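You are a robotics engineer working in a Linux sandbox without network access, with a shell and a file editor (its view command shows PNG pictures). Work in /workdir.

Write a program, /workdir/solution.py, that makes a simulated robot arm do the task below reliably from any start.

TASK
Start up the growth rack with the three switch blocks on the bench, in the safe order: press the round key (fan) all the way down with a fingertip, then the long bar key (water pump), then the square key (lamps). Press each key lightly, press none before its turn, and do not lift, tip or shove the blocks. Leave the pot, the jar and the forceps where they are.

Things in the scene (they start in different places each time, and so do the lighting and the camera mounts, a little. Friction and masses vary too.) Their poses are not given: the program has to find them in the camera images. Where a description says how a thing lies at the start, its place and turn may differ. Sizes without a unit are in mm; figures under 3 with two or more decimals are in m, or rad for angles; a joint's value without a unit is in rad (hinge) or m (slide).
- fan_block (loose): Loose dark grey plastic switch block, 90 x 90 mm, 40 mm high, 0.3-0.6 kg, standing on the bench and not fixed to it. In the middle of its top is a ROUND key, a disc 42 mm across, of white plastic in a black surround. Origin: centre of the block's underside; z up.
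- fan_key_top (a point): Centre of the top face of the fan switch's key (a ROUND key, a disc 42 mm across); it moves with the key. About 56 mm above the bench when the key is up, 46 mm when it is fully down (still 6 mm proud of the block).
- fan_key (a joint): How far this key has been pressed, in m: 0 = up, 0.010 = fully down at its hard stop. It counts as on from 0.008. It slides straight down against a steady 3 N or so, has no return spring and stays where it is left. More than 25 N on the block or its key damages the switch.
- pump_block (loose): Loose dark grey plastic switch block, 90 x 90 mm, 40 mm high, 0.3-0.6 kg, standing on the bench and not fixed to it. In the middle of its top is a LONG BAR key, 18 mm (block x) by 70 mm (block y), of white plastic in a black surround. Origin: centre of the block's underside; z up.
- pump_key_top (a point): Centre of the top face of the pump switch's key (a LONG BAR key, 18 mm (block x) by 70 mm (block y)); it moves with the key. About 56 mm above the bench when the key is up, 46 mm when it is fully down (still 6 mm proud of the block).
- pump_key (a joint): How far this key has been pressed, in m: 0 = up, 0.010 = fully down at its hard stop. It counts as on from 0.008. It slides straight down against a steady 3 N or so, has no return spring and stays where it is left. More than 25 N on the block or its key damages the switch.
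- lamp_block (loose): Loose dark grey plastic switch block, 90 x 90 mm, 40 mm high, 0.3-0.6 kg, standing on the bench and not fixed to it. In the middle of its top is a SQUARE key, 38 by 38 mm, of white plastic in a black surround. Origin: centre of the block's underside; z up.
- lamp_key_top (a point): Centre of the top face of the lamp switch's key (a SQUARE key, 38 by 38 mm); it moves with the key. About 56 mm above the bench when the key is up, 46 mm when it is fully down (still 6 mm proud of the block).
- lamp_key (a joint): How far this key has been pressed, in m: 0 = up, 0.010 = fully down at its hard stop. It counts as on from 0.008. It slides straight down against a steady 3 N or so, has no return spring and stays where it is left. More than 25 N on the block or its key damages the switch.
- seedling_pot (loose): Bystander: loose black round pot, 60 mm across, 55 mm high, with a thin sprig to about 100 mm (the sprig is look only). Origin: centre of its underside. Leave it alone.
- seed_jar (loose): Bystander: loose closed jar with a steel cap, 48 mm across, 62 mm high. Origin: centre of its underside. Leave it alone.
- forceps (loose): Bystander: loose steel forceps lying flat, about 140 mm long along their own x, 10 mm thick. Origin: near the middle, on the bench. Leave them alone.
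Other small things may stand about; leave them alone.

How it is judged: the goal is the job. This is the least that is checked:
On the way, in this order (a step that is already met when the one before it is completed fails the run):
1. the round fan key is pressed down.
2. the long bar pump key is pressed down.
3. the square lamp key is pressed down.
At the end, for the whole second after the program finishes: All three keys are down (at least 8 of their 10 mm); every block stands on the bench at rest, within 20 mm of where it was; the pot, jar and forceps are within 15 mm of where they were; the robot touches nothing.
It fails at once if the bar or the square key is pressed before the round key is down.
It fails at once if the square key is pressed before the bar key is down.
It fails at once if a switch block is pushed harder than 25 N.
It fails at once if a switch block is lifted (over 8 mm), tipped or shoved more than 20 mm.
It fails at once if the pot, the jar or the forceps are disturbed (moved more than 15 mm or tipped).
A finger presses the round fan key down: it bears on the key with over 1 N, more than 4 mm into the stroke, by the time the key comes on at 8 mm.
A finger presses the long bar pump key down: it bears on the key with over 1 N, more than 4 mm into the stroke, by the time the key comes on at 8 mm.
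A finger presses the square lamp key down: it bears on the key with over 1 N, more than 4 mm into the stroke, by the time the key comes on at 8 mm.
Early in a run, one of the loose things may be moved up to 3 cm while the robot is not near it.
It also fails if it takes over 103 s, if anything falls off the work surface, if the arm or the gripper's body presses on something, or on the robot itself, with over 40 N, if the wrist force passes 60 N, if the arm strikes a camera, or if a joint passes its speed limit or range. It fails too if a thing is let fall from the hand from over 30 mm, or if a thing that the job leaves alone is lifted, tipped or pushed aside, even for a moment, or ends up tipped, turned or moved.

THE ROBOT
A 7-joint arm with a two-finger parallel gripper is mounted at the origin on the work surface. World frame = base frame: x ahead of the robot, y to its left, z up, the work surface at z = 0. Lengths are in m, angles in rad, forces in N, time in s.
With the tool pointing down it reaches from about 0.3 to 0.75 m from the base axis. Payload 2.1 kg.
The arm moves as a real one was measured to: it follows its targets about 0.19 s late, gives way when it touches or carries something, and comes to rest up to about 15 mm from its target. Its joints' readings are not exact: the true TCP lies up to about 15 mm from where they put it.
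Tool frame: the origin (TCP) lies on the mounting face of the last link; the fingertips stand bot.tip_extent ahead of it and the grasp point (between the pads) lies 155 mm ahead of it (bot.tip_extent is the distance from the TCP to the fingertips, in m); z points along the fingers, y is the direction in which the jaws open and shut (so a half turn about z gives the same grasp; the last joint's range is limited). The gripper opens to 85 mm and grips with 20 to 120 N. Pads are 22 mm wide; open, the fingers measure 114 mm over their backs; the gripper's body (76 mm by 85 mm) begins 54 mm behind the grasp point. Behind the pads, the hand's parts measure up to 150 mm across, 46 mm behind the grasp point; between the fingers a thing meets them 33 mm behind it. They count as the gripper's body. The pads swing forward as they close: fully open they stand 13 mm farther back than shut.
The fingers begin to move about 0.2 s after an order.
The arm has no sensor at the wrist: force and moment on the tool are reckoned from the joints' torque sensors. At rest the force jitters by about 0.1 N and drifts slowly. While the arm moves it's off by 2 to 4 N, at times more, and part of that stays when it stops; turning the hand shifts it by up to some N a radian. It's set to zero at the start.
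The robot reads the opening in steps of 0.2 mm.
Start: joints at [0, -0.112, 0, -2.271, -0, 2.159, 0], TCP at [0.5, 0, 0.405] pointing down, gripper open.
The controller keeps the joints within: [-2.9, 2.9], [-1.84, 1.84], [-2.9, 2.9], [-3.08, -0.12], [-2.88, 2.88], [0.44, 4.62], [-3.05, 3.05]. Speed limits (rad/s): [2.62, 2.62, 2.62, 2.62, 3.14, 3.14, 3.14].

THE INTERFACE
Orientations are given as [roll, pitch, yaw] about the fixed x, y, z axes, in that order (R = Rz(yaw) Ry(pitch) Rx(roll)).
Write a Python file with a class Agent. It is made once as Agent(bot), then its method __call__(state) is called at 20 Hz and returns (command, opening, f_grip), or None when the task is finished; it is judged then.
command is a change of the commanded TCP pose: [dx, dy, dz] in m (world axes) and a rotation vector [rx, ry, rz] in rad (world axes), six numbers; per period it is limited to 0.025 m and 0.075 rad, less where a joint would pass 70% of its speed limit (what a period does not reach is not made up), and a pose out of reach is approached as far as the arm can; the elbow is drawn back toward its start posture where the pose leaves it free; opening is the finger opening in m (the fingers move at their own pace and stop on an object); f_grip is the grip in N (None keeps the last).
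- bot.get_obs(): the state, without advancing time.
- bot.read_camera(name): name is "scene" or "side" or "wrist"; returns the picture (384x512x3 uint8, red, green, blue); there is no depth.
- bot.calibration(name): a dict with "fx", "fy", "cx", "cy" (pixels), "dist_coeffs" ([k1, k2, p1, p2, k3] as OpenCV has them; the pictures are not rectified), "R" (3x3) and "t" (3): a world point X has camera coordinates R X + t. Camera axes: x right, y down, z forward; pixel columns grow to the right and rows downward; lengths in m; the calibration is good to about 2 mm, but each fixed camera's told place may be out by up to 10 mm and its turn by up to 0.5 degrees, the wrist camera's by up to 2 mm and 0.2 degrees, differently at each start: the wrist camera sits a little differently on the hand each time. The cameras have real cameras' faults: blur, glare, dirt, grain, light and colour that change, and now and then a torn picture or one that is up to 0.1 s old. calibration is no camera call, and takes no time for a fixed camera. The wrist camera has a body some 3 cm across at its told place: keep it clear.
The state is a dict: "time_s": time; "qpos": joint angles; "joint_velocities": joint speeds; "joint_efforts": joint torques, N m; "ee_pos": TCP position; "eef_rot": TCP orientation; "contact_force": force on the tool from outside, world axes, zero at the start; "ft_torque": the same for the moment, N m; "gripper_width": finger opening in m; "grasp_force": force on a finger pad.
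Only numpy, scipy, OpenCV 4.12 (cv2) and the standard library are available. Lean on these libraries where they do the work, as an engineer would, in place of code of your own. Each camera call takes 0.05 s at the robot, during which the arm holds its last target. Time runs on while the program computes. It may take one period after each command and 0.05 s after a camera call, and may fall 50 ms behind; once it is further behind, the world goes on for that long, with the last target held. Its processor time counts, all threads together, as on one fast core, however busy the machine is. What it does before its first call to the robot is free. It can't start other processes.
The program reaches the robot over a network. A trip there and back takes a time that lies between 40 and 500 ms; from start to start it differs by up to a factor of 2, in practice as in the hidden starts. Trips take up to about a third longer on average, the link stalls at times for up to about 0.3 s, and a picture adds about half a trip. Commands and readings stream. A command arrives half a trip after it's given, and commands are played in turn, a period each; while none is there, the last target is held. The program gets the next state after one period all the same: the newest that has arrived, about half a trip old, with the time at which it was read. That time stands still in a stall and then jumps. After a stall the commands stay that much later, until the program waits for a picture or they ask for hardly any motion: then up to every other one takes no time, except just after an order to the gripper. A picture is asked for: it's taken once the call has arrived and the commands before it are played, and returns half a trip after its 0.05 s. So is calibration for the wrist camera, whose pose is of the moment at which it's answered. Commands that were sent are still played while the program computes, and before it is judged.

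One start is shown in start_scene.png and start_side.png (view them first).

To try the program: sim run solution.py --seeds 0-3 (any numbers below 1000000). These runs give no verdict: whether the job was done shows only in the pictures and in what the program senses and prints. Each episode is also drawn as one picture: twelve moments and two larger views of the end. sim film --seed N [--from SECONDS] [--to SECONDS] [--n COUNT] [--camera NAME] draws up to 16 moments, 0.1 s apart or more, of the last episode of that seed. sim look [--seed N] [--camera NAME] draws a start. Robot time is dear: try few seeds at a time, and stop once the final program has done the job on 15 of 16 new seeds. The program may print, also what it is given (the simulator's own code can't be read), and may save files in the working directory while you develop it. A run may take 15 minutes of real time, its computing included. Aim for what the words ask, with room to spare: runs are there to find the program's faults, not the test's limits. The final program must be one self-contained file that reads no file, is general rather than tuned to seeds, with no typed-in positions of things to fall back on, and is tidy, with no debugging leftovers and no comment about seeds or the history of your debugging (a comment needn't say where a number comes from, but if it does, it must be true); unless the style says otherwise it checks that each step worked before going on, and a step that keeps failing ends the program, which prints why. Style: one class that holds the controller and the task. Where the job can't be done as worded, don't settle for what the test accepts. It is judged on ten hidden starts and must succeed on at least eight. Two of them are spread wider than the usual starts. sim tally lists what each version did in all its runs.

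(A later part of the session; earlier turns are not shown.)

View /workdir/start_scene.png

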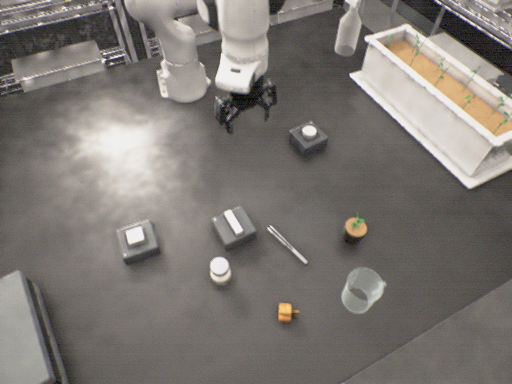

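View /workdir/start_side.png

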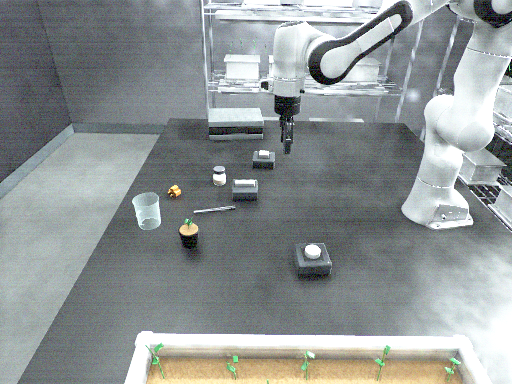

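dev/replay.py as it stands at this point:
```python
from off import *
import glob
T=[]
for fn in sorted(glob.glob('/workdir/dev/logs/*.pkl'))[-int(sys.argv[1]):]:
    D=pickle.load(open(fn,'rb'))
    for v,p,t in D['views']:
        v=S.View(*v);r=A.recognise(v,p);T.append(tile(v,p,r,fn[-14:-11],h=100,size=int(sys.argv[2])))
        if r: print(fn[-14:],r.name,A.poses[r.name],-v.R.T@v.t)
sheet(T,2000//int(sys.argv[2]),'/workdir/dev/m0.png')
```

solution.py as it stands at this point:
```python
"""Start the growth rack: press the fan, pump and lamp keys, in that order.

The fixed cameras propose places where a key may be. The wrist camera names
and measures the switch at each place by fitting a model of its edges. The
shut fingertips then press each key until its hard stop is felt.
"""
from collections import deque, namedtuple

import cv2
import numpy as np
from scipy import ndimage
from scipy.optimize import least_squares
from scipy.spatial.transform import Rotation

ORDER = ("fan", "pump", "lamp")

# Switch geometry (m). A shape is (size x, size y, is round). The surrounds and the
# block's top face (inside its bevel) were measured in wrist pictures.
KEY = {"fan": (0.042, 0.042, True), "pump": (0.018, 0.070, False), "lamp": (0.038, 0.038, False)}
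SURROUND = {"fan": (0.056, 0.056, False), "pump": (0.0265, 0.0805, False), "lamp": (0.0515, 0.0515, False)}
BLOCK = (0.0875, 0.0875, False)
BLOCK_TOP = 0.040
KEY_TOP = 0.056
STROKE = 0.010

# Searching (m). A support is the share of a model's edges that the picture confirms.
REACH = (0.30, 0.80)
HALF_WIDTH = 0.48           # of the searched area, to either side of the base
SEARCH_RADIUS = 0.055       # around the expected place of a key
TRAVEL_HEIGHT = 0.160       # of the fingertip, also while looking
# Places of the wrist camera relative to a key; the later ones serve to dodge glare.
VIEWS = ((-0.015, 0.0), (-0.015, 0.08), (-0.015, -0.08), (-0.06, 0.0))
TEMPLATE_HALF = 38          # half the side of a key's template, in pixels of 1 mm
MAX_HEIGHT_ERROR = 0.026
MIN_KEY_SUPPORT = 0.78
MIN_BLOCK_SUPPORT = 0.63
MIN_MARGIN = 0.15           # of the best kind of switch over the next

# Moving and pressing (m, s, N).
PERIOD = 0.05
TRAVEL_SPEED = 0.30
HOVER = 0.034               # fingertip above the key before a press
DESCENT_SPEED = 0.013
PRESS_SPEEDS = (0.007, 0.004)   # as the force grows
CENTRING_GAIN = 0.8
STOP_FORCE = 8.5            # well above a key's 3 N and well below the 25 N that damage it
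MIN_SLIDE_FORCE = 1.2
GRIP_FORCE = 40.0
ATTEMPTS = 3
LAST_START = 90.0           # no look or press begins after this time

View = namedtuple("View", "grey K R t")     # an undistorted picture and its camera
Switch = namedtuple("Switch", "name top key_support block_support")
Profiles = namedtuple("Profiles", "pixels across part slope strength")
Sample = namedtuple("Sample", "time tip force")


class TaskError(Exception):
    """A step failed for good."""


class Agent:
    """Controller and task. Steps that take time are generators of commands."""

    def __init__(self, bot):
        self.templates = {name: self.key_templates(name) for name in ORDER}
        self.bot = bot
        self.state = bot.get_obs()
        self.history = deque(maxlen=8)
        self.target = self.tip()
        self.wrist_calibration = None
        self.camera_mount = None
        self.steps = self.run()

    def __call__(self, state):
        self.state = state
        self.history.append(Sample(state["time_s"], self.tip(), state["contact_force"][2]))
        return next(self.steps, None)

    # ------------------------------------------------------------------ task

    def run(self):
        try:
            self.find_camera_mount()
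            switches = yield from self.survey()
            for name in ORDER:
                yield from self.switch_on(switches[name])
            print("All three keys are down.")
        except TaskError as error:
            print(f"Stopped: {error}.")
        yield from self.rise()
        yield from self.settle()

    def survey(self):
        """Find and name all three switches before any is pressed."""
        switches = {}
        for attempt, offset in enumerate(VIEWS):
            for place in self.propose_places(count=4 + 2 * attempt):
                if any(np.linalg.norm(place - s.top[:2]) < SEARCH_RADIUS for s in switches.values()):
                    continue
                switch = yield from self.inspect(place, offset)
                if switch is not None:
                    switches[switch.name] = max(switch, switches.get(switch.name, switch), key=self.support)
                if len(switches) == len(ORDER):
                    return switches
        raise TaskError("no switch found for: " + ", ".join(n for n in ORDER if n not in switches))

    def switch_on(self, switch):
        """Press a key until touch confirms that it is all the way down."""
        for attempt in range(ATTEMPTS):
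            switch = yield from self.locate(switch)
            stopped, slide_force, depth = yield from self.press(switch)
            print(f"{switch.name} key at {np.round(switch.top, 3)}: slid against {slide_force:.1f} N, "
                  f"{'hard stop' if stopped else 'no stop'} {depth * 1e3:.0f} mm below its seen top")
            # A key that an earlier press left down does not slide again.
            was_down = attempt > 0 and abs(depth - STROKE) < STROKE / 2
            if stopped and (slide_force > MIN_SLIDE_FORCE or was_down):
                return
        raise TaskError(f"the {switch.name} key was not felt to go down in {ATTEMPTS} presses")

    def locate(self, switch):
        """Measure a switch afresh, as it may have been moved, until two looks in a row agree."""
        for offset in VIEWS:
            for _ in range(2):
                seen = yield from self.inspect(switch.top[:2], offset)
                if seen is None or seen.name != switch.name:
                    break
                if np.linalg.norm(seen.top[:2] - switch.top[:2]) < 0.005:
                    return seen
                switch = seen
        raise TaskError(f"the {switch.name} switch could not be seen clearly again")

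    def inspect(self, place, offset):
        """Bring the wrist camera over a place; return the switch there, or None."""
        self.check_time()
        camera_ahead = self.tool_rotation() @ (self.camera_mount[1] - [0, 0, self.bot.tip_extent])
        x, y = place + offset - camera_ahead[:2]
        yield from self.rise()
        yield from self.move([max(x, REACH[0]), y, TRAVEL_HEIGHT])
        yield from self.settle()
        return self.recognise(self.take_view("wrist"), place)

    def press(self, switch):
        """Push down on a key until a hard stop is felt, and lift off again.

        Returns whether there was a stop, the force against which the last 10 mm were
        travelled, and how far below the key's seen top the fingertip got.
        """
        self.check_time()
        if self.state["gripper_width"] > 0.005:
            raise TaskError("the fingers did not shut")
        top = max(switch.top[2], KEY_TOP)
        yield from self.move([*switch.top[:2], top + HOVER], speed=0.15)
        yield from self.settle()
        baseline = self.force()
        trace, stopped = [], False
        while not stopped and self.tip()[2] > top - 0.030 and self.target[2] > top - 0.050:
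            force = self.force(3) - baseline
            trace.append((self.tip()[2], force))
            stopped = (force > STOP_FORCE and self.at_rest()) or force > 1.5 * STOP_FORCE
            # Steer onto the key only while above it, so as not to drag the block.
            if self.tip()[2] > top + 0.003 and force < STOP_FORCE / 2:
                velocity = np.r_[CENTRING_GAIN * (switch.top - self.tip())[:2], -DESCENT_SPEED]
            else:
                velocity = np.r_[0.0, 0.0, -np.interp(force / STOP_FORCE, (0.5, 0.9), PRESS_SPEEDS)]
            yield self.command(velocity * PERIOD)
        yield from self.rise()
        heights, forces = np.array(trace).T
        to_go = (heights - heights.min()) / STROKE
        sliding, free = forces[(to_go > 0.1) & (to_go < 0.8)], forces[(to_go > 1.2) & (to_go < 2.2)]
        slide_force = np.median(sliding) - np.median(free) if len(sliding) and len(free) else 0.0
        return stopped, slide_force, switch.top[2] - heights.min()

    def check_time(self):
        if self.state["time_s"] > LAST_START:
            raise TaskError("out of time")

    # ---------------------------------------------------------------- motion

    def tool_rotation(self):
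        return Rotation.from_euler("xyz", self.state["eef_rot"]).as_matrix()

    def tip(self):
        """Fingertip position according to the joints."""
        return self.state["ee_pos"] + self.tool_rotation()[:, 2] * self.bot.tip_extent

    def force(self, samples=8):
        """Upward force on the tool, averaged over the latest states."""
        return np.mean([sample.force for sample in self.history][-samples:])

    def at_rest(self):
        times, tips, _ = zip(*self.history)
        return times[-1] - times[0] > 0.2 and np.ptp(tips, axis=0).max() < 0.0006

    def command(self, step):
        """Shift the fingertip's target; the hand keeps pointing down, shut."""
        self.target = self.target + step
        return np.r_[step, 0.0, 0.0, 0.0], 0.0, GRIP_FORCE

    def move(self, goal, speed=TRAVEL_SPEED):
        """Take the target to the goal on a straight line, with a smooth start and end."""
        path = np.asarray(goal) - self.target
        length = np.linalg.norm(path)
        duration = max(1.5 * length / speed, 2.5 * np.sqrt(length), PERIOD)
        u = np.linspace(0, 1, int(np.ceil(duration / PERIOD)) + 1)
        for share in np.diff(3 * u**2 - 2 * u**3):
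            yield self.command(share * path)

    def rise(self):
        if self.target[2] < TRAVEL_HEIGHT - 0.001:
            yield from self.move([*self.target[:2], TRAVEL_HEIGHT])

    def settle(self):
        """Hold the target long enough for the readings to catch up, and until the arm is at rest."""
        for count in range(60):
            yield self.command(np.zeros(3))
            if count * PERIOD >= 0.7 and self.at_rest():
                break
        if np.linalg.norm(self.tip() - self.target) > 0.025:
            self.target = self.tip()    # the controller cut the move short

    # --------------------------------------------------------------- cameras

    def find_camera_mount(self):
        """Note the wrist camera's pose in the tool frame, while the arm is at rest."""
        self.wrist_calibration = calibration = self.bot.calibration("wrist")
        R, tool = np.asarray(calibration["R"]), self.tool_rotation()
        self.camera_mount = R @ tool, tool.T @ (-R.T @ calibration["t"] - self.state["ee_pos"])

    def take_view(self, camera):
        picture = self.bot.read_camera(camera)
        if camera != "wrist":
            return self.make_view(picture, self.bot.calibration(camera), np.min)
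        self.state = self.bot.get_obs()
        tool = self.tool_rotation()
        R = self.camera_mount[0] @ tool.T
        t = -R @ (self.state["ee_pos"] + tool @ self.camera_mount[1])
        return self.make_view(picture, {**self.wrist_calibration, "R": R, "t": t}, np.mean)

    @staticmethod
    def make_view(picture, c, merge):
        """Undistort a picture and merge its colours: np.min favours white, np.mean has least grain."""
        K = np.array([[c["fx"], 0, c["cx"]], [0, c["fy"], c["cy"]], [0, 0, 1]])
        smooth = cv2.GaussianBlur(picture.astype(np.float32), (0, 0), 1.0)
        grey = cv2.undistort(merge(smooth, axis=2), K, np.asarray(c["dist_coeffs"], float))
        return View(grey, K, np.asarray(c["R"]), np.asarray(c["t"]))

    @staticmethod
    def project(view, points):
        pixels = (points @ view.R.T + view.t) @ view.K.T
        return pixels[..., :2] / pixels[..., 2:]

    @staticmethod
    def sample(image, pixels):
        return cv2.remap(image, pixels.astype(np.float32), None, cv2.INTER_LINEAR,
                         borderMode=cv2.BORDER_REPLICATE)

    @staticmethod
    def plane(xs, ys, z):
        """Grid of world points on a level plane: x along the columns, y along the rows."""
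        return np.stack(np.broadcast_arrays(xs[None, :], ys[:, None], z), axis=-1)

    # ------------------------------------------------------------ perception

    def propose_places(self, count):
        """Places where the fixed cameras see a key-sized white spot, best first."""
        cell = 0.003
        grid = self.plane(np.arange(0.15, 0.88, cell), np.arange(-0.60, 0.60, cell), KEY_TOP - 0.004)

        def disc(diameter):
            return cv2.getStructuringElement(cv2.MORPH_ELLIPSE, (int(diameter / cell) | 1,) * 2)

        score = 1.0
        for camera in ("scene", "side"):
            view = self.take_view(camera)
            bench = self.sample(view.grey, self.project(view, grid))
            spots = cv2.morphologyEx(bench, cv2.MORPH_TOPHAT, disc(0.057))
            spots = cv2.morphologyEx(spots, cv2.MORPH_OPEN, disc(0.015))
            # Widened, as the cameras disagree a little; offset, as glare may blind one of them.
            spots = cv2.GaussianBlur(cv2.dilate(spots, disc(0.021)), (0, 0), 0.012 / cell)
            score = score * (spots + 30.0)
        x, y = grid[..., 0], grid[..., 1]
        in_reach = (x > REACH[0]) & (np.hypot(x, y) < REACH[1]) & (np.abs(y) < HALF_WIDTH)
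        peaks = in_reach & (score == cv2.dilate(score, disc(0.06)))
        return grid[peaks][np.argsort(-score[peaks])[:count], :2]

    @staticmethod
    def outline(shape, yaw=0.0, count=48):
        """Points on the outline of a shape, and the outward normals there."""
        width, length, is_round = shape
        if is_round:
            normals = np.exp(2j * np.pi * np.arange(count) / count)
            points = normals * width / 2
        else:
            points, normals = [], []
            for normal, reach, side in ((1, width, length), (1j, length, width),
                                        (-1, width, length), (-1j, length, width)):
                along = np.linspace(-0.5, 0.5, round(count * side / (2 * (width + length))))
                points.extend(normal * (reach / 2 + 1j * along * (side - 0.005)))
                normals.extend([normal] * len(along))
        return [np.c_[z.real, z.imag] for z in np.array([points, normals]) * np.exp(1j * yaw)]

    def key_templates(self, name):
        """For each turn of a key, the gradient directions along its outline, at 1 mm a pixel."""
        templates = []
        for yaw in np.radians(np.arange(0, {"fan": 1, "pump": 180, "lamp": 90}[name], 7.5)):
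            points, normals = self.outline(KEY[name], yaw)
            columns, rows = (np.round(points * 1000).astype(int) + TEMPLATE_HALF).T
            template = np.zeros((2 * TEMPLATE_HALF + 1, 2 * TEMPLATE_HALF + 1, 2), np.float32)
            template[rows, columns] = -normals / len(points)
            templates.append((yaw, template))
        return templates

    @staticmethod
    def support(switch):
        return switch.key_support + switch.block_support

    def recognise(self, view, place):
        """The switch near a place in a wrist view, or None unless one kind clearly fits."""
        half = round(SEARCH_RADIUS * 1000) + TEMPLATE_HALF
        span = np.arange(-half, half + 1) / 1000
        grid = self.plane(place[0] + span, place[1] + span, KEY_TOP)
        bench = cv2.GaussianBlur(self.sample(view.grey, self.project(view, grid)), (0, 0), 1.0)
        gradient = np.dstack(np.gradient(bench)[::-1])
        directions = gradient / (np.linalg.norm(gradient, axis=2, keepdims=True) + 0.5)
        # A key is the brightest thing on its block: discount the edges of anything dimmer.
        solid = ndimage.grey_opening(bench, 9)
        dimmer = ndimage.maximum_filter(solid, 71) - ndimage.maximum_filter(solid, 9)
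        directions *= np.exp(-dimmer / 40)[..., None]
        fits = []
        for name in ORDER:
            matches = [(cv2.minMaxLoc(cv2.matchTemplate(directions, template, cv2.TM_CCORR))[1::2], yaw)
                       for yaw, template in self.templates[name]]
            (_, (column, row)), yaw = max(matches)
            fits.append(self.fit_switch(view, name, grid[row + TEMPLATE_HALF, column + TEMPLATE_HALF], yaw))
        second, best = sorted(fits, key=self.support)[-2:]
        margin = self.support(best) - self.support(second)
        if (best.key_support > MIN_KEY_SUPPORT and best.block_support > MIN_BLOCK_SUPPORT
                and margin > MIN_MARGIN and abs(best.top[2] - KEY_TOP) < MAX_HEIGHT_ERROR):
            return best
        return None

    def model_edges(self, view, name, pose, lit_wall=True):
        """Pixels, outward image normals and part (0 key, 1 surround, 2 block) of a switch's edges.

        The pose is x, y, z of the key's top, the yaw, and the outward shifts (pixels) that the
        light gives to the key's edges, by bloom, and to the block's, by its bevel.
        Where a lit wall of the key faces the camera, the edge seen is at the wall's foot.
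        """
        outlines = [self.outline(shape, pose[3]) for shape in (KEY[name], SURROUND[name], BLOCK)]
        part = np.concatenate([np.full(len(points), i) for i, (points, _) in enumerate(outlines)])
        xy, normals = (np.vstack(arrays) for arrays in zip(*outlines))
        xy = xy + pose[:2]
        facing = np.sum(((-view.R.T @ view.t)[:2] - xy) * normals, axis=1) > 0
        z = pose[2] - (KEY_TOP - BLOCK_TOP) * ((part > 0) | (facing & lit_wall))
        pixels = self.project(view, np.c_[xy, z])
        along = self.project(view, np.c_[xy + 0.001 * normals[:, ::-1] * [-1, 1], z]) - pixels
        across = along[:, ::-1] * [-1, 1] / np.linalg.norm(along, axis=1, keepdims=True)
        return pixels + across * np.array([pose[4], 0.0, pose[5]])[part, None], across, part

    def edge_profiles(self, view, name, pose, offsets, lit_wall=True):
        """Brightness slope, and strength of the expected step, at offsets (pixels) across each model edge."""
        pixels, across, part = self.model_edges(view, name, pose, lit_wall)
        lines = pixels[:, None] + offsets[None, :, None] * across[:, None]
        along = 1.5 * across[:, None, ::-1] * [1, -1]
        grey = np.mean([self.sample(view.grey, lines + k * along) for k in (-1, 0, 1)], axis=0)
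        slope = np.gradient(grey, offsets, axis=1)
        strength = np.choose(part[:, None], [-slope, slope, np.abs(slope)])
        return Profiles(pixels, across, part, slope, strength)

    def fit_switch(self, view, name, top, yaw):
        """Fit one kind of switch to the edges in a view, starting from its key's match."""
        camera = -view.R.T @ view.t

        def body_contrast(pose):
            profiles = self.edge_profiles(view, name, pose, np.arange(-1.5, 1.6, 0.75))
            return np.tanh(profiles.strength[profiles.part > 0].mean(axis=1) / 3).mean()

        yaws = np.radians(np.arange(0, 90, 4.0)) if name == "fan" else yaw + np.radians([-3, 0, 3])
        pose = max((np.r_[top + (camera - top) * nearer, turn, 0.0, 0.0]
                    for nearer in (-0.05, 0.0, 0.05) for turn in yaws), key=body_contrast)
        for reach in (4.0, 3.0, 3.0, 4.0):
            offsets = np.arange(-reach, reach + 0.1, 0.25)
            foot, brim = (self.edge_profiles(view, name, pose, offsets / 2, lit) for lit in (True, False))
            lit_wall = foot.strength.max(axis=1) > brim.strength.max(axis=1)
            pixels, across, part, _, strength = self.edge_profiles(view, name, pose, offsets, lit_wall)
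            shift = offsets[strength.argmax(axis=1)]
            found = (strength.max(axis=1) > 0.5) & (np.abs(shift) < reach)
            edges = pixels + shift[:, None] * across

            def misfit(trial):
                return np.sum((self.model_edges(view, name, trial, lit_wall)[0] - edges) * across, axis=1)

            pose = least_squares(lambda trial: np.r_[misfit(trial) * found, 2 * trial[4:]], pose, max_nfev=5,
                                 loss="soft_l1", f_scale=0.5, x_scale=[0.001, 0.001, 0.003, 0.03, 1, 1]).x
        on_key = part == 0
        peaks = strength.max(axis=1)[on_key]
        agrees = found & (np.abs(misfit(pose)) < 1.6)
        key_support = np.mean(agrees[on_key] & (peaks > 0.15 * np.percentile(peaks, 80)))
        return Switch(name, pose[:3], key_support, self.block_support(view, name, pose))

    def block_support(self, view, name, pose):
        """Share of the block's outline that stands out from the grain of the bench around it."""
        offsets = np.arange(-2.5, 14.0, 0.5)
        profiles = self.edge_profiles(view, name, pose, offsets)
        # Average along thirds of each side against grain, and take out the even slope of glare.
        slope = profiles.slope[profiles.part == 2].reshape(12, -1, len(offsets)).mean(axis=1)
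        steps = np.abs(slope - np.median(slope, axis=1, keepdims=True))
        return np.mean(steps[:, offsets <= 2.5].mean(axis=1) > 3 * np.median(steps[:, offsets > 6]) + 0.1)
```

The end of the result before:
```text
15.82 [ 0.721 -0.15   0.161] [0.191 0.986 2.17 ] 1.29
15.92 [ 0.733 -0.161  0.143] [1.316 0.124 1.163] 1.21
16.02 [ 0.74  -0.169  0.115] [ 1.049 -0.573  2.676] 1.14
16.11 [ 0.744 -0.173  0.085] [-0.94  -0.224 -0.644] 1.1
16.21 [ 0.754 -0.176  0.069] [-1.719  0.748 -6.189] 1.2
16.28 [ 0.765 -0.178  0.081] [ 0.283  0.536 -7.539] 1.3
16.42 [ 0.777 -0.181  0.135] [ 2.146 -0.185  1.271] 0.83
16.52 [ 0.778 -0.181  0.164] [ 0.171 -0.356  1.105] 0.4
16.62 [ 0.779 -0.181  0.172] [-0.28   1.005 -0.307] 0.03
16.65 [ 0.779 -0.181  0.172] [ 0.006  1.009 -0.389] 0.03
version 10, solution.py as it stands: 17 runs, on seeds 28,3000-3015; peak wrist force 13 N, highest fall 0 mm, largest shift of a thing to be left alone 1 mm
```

```bash
cd /workdir; cat > dev/dip.py <<'E'
import glob,numpy as np,pickle,sys
from scipy.spatial.transform import Rotation as Ro
out=[]
for f in sorted(glob.glob('/workdir/dev/logs/*'))[int(sys.argv[1]):]:
    D=pickle.load(open(f,'rb'));L=D['log'];t=np.array([s['time_s'] for s,_ in L]);tg=np.array([c for _,c in L])
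    tip=np.array([s['ee_pos']+Ro.from_euler('xyz',s['eef_rot']).as_matrix()[:,2]*.1734 for s,_ in L]);q4=np.array([s['qpos'][3] for s,_ in L])
    ts=[1]+[v[2] for v in D['views']]
    for a,b in zip(ts,ts[1:]):
        i=np.where((t>a)&(t<=b))[0]
        low=i[tg[i,2]<.145]
        if len(low): i=i[i>low[-1]+25]
        r=np.hypot(*tg[i,:2].T)
        out.append((r.max(),(tip[i,2].min()-tg[i[-1],2])*1e3,q4[i].max(),f[-14:-11]))
for o in sorted(out)[-int(sys.argv[2]):]: print('r %.3f dip %.0f q4 %.2f %s'%o)
E
python3 dev/dip.py 0 52
```

```text
r 0.731 dip -3 q4 -1.38 002
r 0.731 dip -2 q4 -1.38 006
r 0.732 dip -6 q4 -1.36 008
r 0.732 dip -6 q4 -1.35 013
r 0.733 dip -1 q4 -1.36 008
r 0.734 dip -2 q4 -1.35 013
r 0.736 dip -6 q4 -1.41 010
r 0.737 dip -5 q4 -1.33 003
r 0.737 dip -2 q4 -1.41 010
r 0.738 dip -2 q4 -1.33 003
r 0.738 dip -1 q4 -1.39 002
r 0.747 dip -9 q4 -1.45 013
r 0.747 dip -2 q4 -1.27 006
r 0.747 dip -5 q4 -1.26 000
r 0.748 dip -2 q4 -1.26 008
r 0.749 dip -3 q4 -1.26 000
r 0.751 dip -6 q4 -1.22 005
r 0.753 dip -1 q4 -1.22 005
r 0.754 dip -7 q4 -1.21 011
r 0.754 dip -1 q4 -1.22 000
r 0.759 dip -2 q4 -1.22 003
r 0.766 dip -2 q4 -1.12 005
r 0.768 dip -6 q4 -1.16 010
r 0.772 dip -3 q4 -1.16 010
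r 0.772 dip -8 q4 -1.27 013
r 0.774 dip -7 q4 -1.27 013
r 0.774 dip -6 q4 -1.13 011
r 0.776 dip -1 q4 -1.13 011
r 0.782 dip -5 q4 -0.95 001
r 0.783 dip -4 q4 -1.20 013
r 0.784 dip -2 q4 -0.95 001
r 0.787 dip -5 q4 -0.99 013
r 0.793 dip -0 q4 -0.81 001
r 0.793 dip -4 q4 -0.78 003
r 0.801 dip -8 q4 -0.51 013
r 0.804 dip -7 q4 -0.52 004
r 0.805 dip -69 q4 -0.52 004
r 0.807 dip -13 q4 -0.51 003
r 0.807 dip -19 q4 -0.51 004
r 0.808 dip -6 q4 -0.52 010
r 0.811 dip -29 q4 -0.52 010
r 0.811 dip -18 q4 -0.51 002
r 0.812 dip -6 q4 -0.51 011
r 0.813 dip -88 q4 -0.51 011
r 0.815 dip -22 q4 -0.51 002
r 0.817 dip -7 q4 -0.52 013
r 0.818 dip -17 q4 -0.52 013
r 0.826 dip -19 q4 -0.51 013
r 0.829 dip -8 q4 -0.52 013
r 0.832 dip -5 q4 -0.52 004
r 0.841 dip -92 q4 -0.51 013
r 0.845 dip -1 q4 -0.51 003
```

```bash
cd /workdir; python3 - <<'E'
s=open('solution.py').read()
def rep(a,b):
    global s
    assert s.count(a)==1,a
    s=s.replace(a,b)
rep("REACH = (0.30, 0.80)\n","REACH = (0.30, 0.75)        # farther out the elbow straightens and the hand strays from its path\n")
rep('''        yield from self.move([max(x, REACH[0]), y, TRAVEL_HEIGHT])
''','''        yield from self.move([np.clip(x, REACH[0], np.sqrt(REACH[1]**2 - y**2)), y, TRAVEL_HEIGHT])
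''')
rep("(np.hypot(x, y) < REACH[1])","(np.hypot(x, y) < REACH[1] + 0.02)")
open('solution.py','w').write(s)
E
cat solution.py dev/tail.py > dev/logged.py; sim run dev/logged.py --seeds 0,13,27 | grep -v drawn; python3 dev/dip.py 14 10; cd dev; python3 replay.py 3 285 >/dev/null
```

View /workdir/dev/m0.png

```text
seed 0: ran (53.54 s, 1.57 s of it while the program computed)
  peaks (forces smoothed over 0.04 s; joint_speed as a share of its limit): {'wrist_N': 9.37, 'joint_speed': 0.41}
  printed:
    t4.4 [0.501 0.195] ('lamp', array([0.5201, 0.1847, 0.0609]), 0.98, 1.0)
    t7.8 [0.681 0.213] ('pump', array([0.6988, 0.1963, 0.0632]), 1.0, 1.0)
    t12.2 [ 0.534 -0.222] ('fan', array([ 0.545 , -0.2414,  0.0637]), 1.0, 1.0)
    t14.8 [ 0.545 -0.241] ('fan', array([ 0.5451, -0.242 ,  0.0626]), 1.0, 1.0)
    fan key at [ 0.545 -0.242  0.063]: slid against 2.4 N, hard stop 11 mm below its seen top
    t29.3 [0.699 0.196] ('pump', array([0.6993, 0.1961, 0.0618]), 0.98, 1.0)
    pump key at [0.699 0.196 0.062]: slid against 2.8 N, hard stop 9 mm below its seen top
    t41.7 [0.52  0.185] ('lamp', array([0.5204, 0.1848, 0.0613]), 1.0, 1.0)
    lamp key at [0.52  0.185 0.061]: slid against 2.9 N, hard stop 10 mm below its seen top
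    All three keys are down.
    /workdir/dev/logs/014_501000.pkl
seed 13: ran (57.84 s, 1.84 s of it while the program computed)
  peaks (forces smoothed over 0.04 s; joint_speed as a share of its limit): {'wrist_N': 9.43, 'joint_speed': 0.37}
  printed:
    t5.0 [0.63  0.276] ('lamp', array([0.648 , 0.2754, 0.0629]), 1.0, 1.0)
    t9.6 [ 0.609 -0.126] ('fan', array([ 0.6197, -0.1289,  0.0625]), 1.0, 1.0)
    t12.6 [ 0.711 -0.147] None
    t16.2 [ 0.537 -0.006] ('pump', array([0.5291, 0.002 , 0.0588]), 1.0, 1.0)
    t19.4 [ 0.62  -0.129] ('fan', array([ 0.6199, -0.1286,  0.0624]), 1.0, 1.0)
    fan key at [ 0.62  -0.129  0.062]: slid against 3.7 N, hard stop 10 mm below its seen top
    t32.4 [0.529 0.002] ('pump', array([0.5292, 0.0022, 0.059 ]), 1.0, 1.0)
    pump key at [0.529 0.002 0.059]: slid against 2.8 N, hard stop 8 mm below its seen top
    t45.5 [0.648 0.275] ('lamp', array([0.648 , 0.2756, 0.063 ]), 1.0, 1.0)
    lamp key at [0.648 0.276 0.063]: slid against 2.4 N, hard stop 10 mm below its seen top
    All three keys are down.
    /workdir/dev/logs/016_630000.pkl
seed 27: ran (56.71 s, 1.56 s of it while the program computed)
  peaks (forces smoothed over 0.04 s; joint_speed as a share of its limit): {'wrist_N': 8.78, 'joint_speed': 0.36}
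  printed:
    t5.4 [0.504 0.234] ('fan', array([0.5174, 0.232 , 0.0614]), 1.0, 1.0)
    t9.6 [ 0.516 -0.063] ('pump', array([ 0.5323, -0.0718,  0.061 ]), 0.85, 1.0)
    t13.2 [ 0.606 -0.204] ('lamp', array([ 0.6189, -0.217 ,  0.0643]), 1.0, 1.0)
    t17.9 [0.517 0.232] ('fan', array([0.5179, 0.2317, 0.0597]), 1.0, 1.0)
    fan key at [0.518 0.232 0.06 ]: slid against 3.7 N, hard stop 8 mm below its seen top
    t31.1 [ 0.532 -0.072] ('pump', array([ 0.5324, -0.0712,  0.0596]), 1.0, 1.0)
    pump key at [ 0.532 -0.071  0.06 ]: slid against 3.4 N, hard stop 9 mm below its seen top
    t43.9 [ 0.619 -0.217] ('lamp', array([ 0.6191, -0.2173,  0.0623]), 1.0, 1.0)
    lamp key at [ 0.619 -0.217  0.062]: slid against 2.4 N, hard stop 10 mm below its seen top
    All three keys are down.
    /workdir/dev/logs/015_504000.pkl
3 run
r 0.694 dip -2 q4 -1.59 015
r 0.711 dip -1 q4 -1.50 015
r 0.737 dip -5 q4 -1.33 016
r 0.738 dip -2 q4 -1.33 016
r 0.747 dip -6 q4 -1.25 016
r 0.749 dip -5 q4 -1.25 014
r 0.750 dip -1 q4 -1.25 016
r 0.750 dip -2 q4 -1.25 016
r 0.750 dip -2 q4 -1.25 014
r 0.750 dip 0 q4 -1.25 014
```

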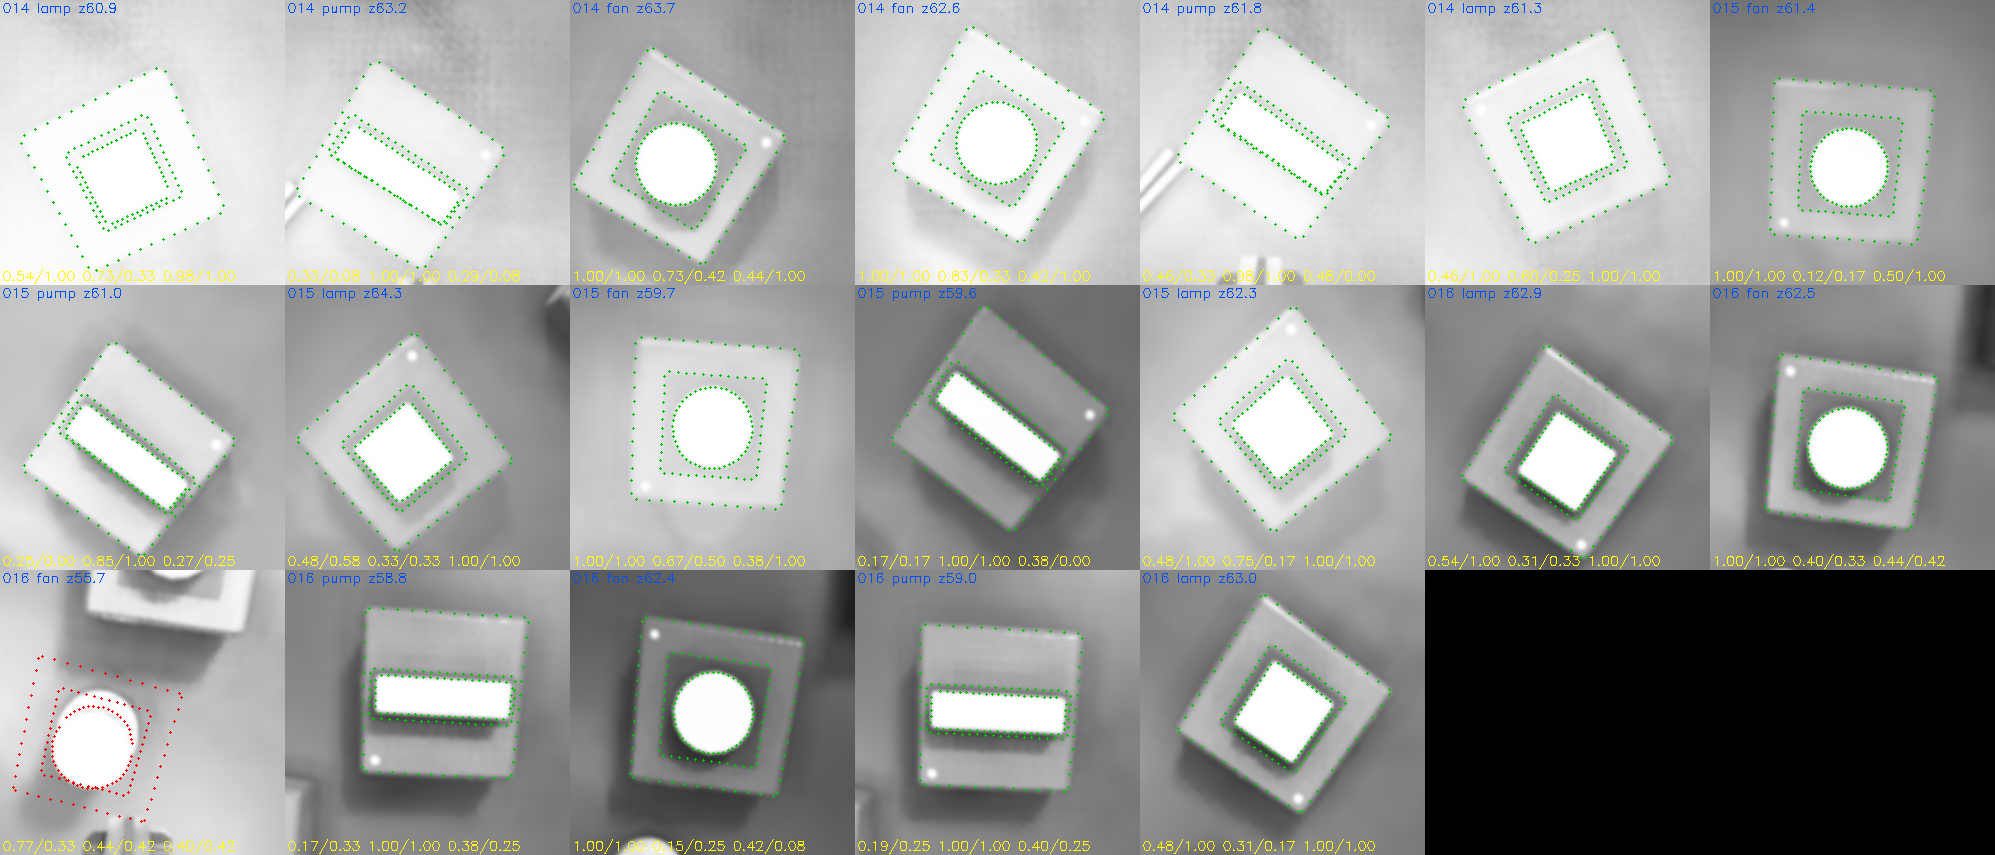

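```bash
cd /workdir; for r in 4000-4003 4004-4007 4008-4011 4012-4015; do sim run solution.py --seeds $r | grep -vE "drawn|printed"; done; sim tally | tail -2; python3 - <<'E'
import cv2,glob,numpy as np
T=[];U=[]
for s in range(4000,4016):
    im=cv2.imread(glob.glob(f'pics/film_*_{s}.png')[0]);T.append(im[790:1040,690:1190])
    U.append(cv2.resize(np.hstack([im[45:200,40:245],im[495:650,940:1145]]),(500,189)))
cv2.imwrite('dev/m0.png',np.vstack([np.hstack([np.vstack([U[r*4+c],T[r*4+c]]) for c in range(4)]) for r in range(4)]))
E
```

View /workdir/dev/m0.png

```text
seed 4000: ran (53.43 s, 1.54 s of it while the program computed)
  peaks (forces smoothed over 0.04 s; joint_speed as a share of its limit): {'wrist_N': 12.14, 'joint_speed': 0.45}
    fan key at [ 0.473 -0.039  0.061]: slid against 2.2 N, hard stop 10 mm below its seen top
    pump key at [0.514 0.209 0.058]: slid against 2.6 N, hard stop 7 mm below its seen top
    lamp key at [ 0.69  -0.145  0.064]: slid against 3.5 N, hard stop 11 mm below its seen top
    All three keys are down.
seed 4001: ran (61.37 s, 1.56 s of it while the program computed)
  peaks (forces smoothed over 0.04 s; joint_speed as a share of its limit): {'wrist_N': 10.16, 'joint_speed': 0.24}
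    fan key at [ 0.579 -0.058  0.06 ]: slid against 2.5 N, hard stop 9 mm below its seen top
    pump key at [0.558 0.298 0.06 ]: slid against 2.9 N, hard stop 8 mm below its seen top
    lamp key at [ 0.544 -0.284  0.064]: slid against 4.0 N, hard stop 12 mm below its seen top
    All three keys are down.
seed 4002: ran (53.86 s, 1.55 s of it while the program computed)
  peaks (forces smoothed over 0.04 s; joint_speed as a share of its limit): {'wrist_N': 9.67, 'joint_speed': 0.24}
    fan key at [ 0.633 -0.099  0.064]: slid against 1.6 N, hard stop 12 mm below its seen top
    pump key at [0.518 0.193 0.059]: slid against 2.8 N, hard stop 8 mm below its seen top
    lamp key at [0.562 0.042 0.063]: slid against 1.5 N, hard stop 12 mm below its seen top
    All three keys are down.
seed 4003: ran (56.16 s, 1.54 s of it while the program computed)
  peaks (forces smoothed over 0.04 s; joint_speed as a share of its limit): {'wrist_N': 13.12, 'joint_speed': 0.37}
    fan key at [ 0.636 -0.186  0.062]: slid against 2.4 N, hard stop 10 mm below its seen top
    pump key at [0.423 0.182 0.059]: slid against 3.1 N, hard stop 9 mm below its seen top
    lamp key at [ 0.467 -0.096  0.062]: slid against 3.4 N, hard stop 11 mm below its seen top
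    All three keys are down.
4 run
seed 4004: ran (56.72 s, 1.54 s of it while the program computed)
  peaks (forces smoothed over 0.04 s; joint_speed as a share of its limit): {'wrist_N': 11.12, 'joint_speed': 0.39}
    fan key at [ 0.509 -0.045  0.061]: slid against 3.0 N, hard stop 10 mm below its seen top
    pump key at [ 0.627 -0.184  0.058]: slid against 3.0 N, hard stop 7 mm below its seen top
    lamp key at [0.532 0.156 0.059]: slid against 3.0 N, hard stop 8 mm below its seen top
    All three keys are down.
seed 4005: ran (54.31 s, 1.56 s of it while the program computed)
  peaks (forces smoothed over 0.04 s; joint_speed as a share of its limit): {'wrist_N': 7.67, 'joint_speed': 0.31}
    fan key at [ 0.552 -0.186  0.062]: slid against 2.0 N, hard stop 11 mm below its seen top
    pump key at [0.679 0.02  0.06 ]: slid against 3.2 N, hard stop 8 mm below its seen top
    lamp key at [0.623 0.233 0.062]: slid against 3.6 N, hard stop 9 mm below its seen top
    All three keys are down.
seed 4006: ran (59.56 s, 1.53 s of it while the program computed)
  peaks (forces smoothed over 0.04 s; joint_speed as a share of its limit): {'wrist_N': 9.58, 'joint_speed': 0.32}
    fan key at [0.639 0.289 0.061]: slid against 3.5 N, hard stop 8 mm below its seen top
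    pump key at [0.628 0.022 0.061]: slid against 3.9 N, hard stop 10 mm below its seen top
    lamp key at [ 0.561 -0.173  0.061]: slid against 2.2 N, hard stop 10 mm below its seen top
    All three keys are down.
seed 4007: ran (53.87 s, 1.57 s of it while the program computed)
  peaks (forces smoothed over 0.04 s; joint_speed as a share of its limit): {'wrist_N': 10.73, 'joint_speed': 0.43}
    fan key at [0.435 0.23  0.06 ]: slid against 3.4 N, hard stop 9 mm below its seen top
    pump key at [ 0.473 -0.135  0.058]: slid against 3.6 N, hard stop 8 mm below its seen top
    lamp key at [ 0.597 -0.31   0.062]: slid against 2.6 N, hard stop 10 mm below its seen top
    All three keys are down.
4 run
seed 4008: ran (55.5 s, 1.6 s of it while the program computed)
  peaks (forces smoothed over 0.04 s; joint_speed as a share of its limit): {'wrist_N': 9.99, 'joint_speed': 0.25}
    fan key at [ 0.579 -0.053  0.06 ]: slid against 2.6 N, hard stop 9 mm below its seen top
    pump key at [0.582 0.173 0.057]: slid against 2.4 N, hard stop 5 mm below its seen top
    lamp key at [ 0.593 -0.194  0.063]: slid against 3.6 N, hard stop 11 mm below its seen top
    All three keys are down.
seed 4009: ran (65.66 s, 1.83 s of it while the program computed)
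  peaks (forces smoothed over 0.04 s; joint_speed as a share of its limit): {'wrist_N': 10.89, 'joint_speed': 0.29}
    fan key at [0.519 0.126 0.061]: slid against 3.3 N, hard stop 10 mm below its seen top
    pump key at [ 0.428 -0.377  0.061]: slid against 3.1 N, hard stop 9 mm below its seen top
    lamp key at [0.659 0.031 0.062]: slid against 3.4 N, hard stop 10 mm below its seen top
    All three keys are down.
seed 4010: ran (68.26 s, 1.82 s of it while the program computed)
  peaks (forces smoothed over 0.04 s; joint_speed as a share of its limit): {'wrist_N': 12.74, 'joint_speed': 0.39}
    fan key at [ 0.453 -0.008  0.061]: slid against 1.0 N, hard stop 11 mm below its seen top
    fan key at [ 0.453 -0.008  0.06 ]: slid against 0.0 N, hard stop 10 mm below its seen top
    pump key at [0.521 0.14  0.06 ]: slid against 3.5 N, hard stop 9 mm below its seen top
    lamp key at [ 0.648 -0.233  0.065]: slid against 4.3 N, hard stop 13 mm below its seen top
    All three keys are down.
seed 4011: ran (58.41 s, 1.55 s of it while the program computed)
  peaks (forces smoothed over 0.04 s; joint_speed as a share of its limit): {'wrist_N': 10.27, 'joint_speed': 0.23}
    fan key at [0.551 0.031 0.062]: slid against 1.5 N, hard stop 11 mm below its seen top
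    pump key at [0.444 0.35  0.06 ]: slid against 2.9 N, hard stop 9 mm below its seen top
    lamp key at [ 0.631 -0.176  0.064]: slid against 3.1 N, hard stop 12 mm below its seen top
    All three keys are down.
4 run
seed 4012: ran (55.9 s, 1.8 s of it while the program computed)
  peaks (forces smoothed over 0.04 s; joint_speed as a share of its limit): {'wrist_N': 9.89, 'joint_speed': 0.36}
    fan key at [ 0.589 -0.257  0.062]: slid against 2.9 N, hard stop 10 mm below its seen top
    pump key at [0.485 0.105 0.058]: slid against 3.2 N, hard stop 7 mm below its seen top
    lamp key at [ 0.558 -0.015  0.062]: slid against 3.1 N, hard stop 11 mm below its seen top
    All three keys are down.
seed 4013: ran (60.14 s, 1.57 s of it while the program computed)
  peaks (forces smoothed over 0.04 s; joint_speed as a share of its limit): {'wrist_N': 12.43, 'joint_speed': 0.33}
    fan key at [0.45 0.01 0.06]: slid against 3.2 N, hard stop 10 mm below its seen top
    pump key at [0.59  0.269 0.059]: slid against 2.6 N, hard stop 7 mm below its seen top
    lamp key at [ 0.401 -0.377  0.064]: slid against 2.5 N, hard stop 13 mm below its seen top
    All three keys are down.
seed 4014: ran (56.36 s, 1.6 s of it while the program computed)
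  peaks (forces smoothed over 0.04 s; joint_speed as a share of its limit): {'wrist_N': 12.74, 'joint_speed': 0.18}
    fan key at [0.516 0.232 0.06 ]: slid against 1.7 N, hard stop 9 mm below its seen top
    pump key at [0.501 0.042 0.06 ]: slid against 3.1 N, hard stop 10 mm below its seen top
    lamp key at [ 0.521 -0.113  0.062]: slid against 3.1 N, hard stop 11 mm below its seen top
    All three keys are down.
seed 4015: ran (61.08 s, 1.56 s of it while the program computed)
  peaks (forces smoothed over 0.04 s; joint_speed as a share of its limit): {'wrist_N': 12.09, 'joint_speed': 0.19}
    fan key at [0.494 0.346 0.061]: slid against 1.7 N, hard stop 10 mm below its seen top
    pump key at [ 0.535 -0.107  0.061]: slid against 3.7 N, hard stop 10 mm below its seen top
    lamp key at [ 0.404 -0.238  0.062]: slid against 3.5 N, hard stop 11 mm below its seen top
    All three keys are down.
4 run
version 11, dev/logged.py: 3 runs, on seeds 0,13,27; peak wrist force 9 N, highest fall 0 mm, largest shift of a thing to be left alone 0 mm
version 12, solution.py as it stands: 16 runs, on seeds 4000-4015; peak wrist force 13 N, highest fall 0 mm, largest shift of a thing to be left alone 1 mm
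```

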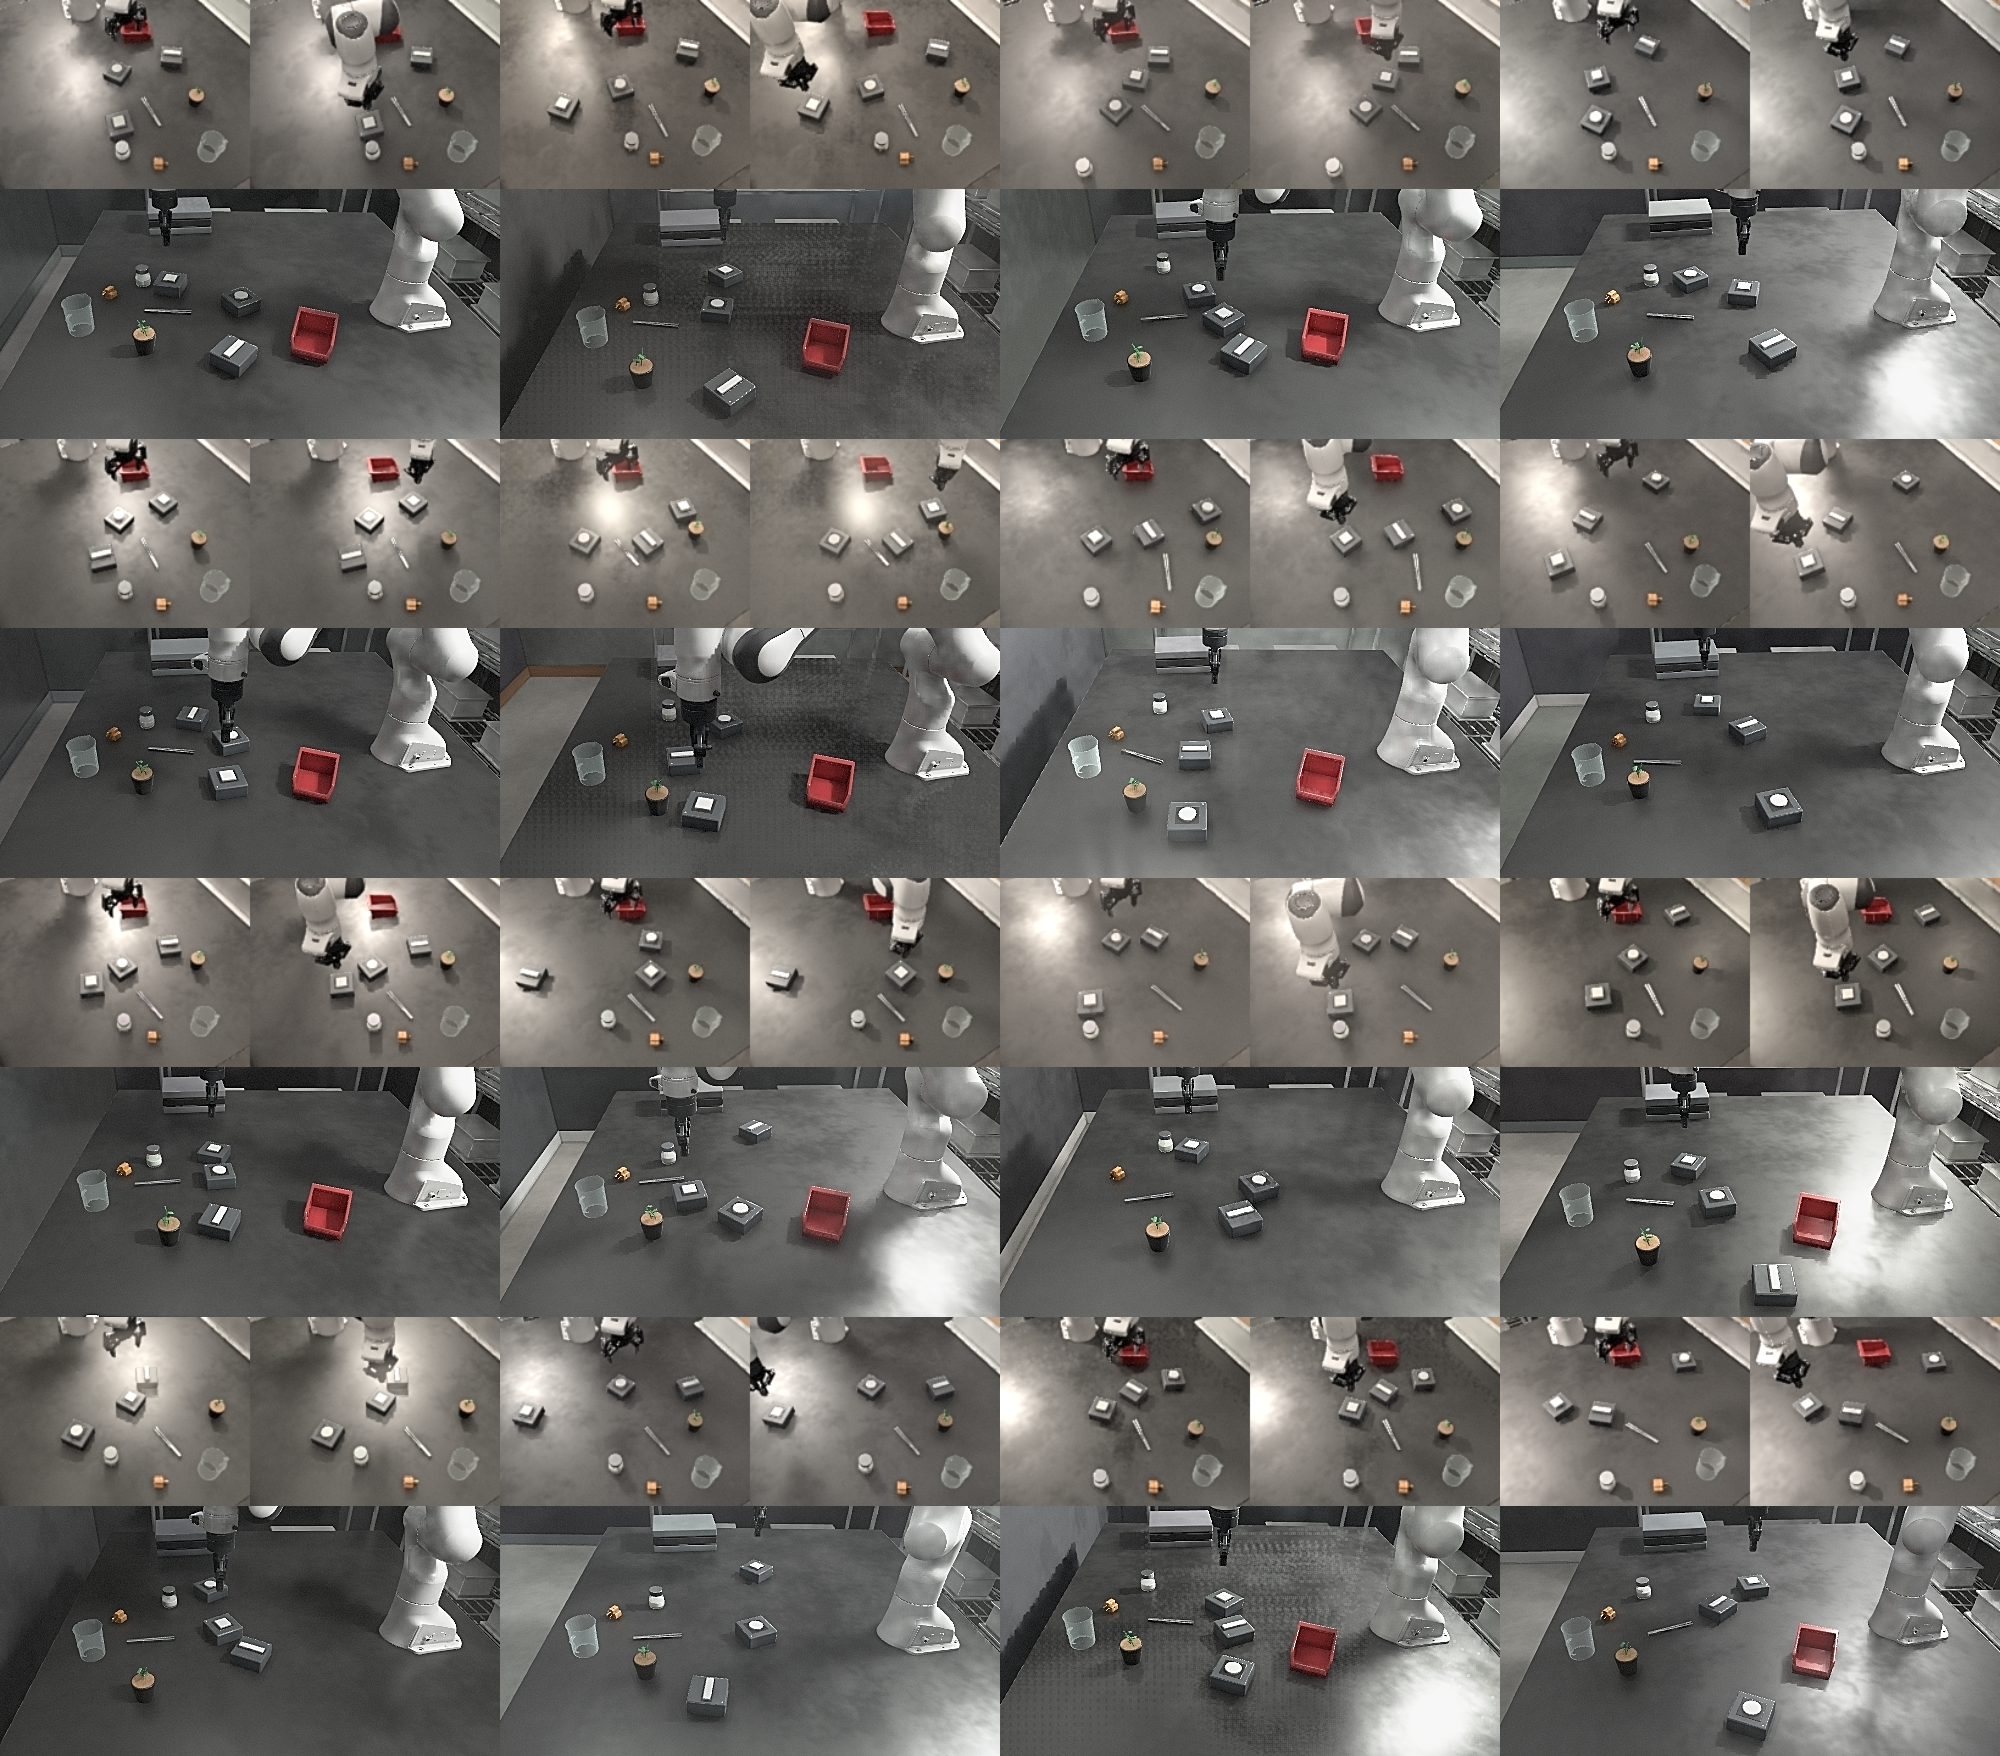

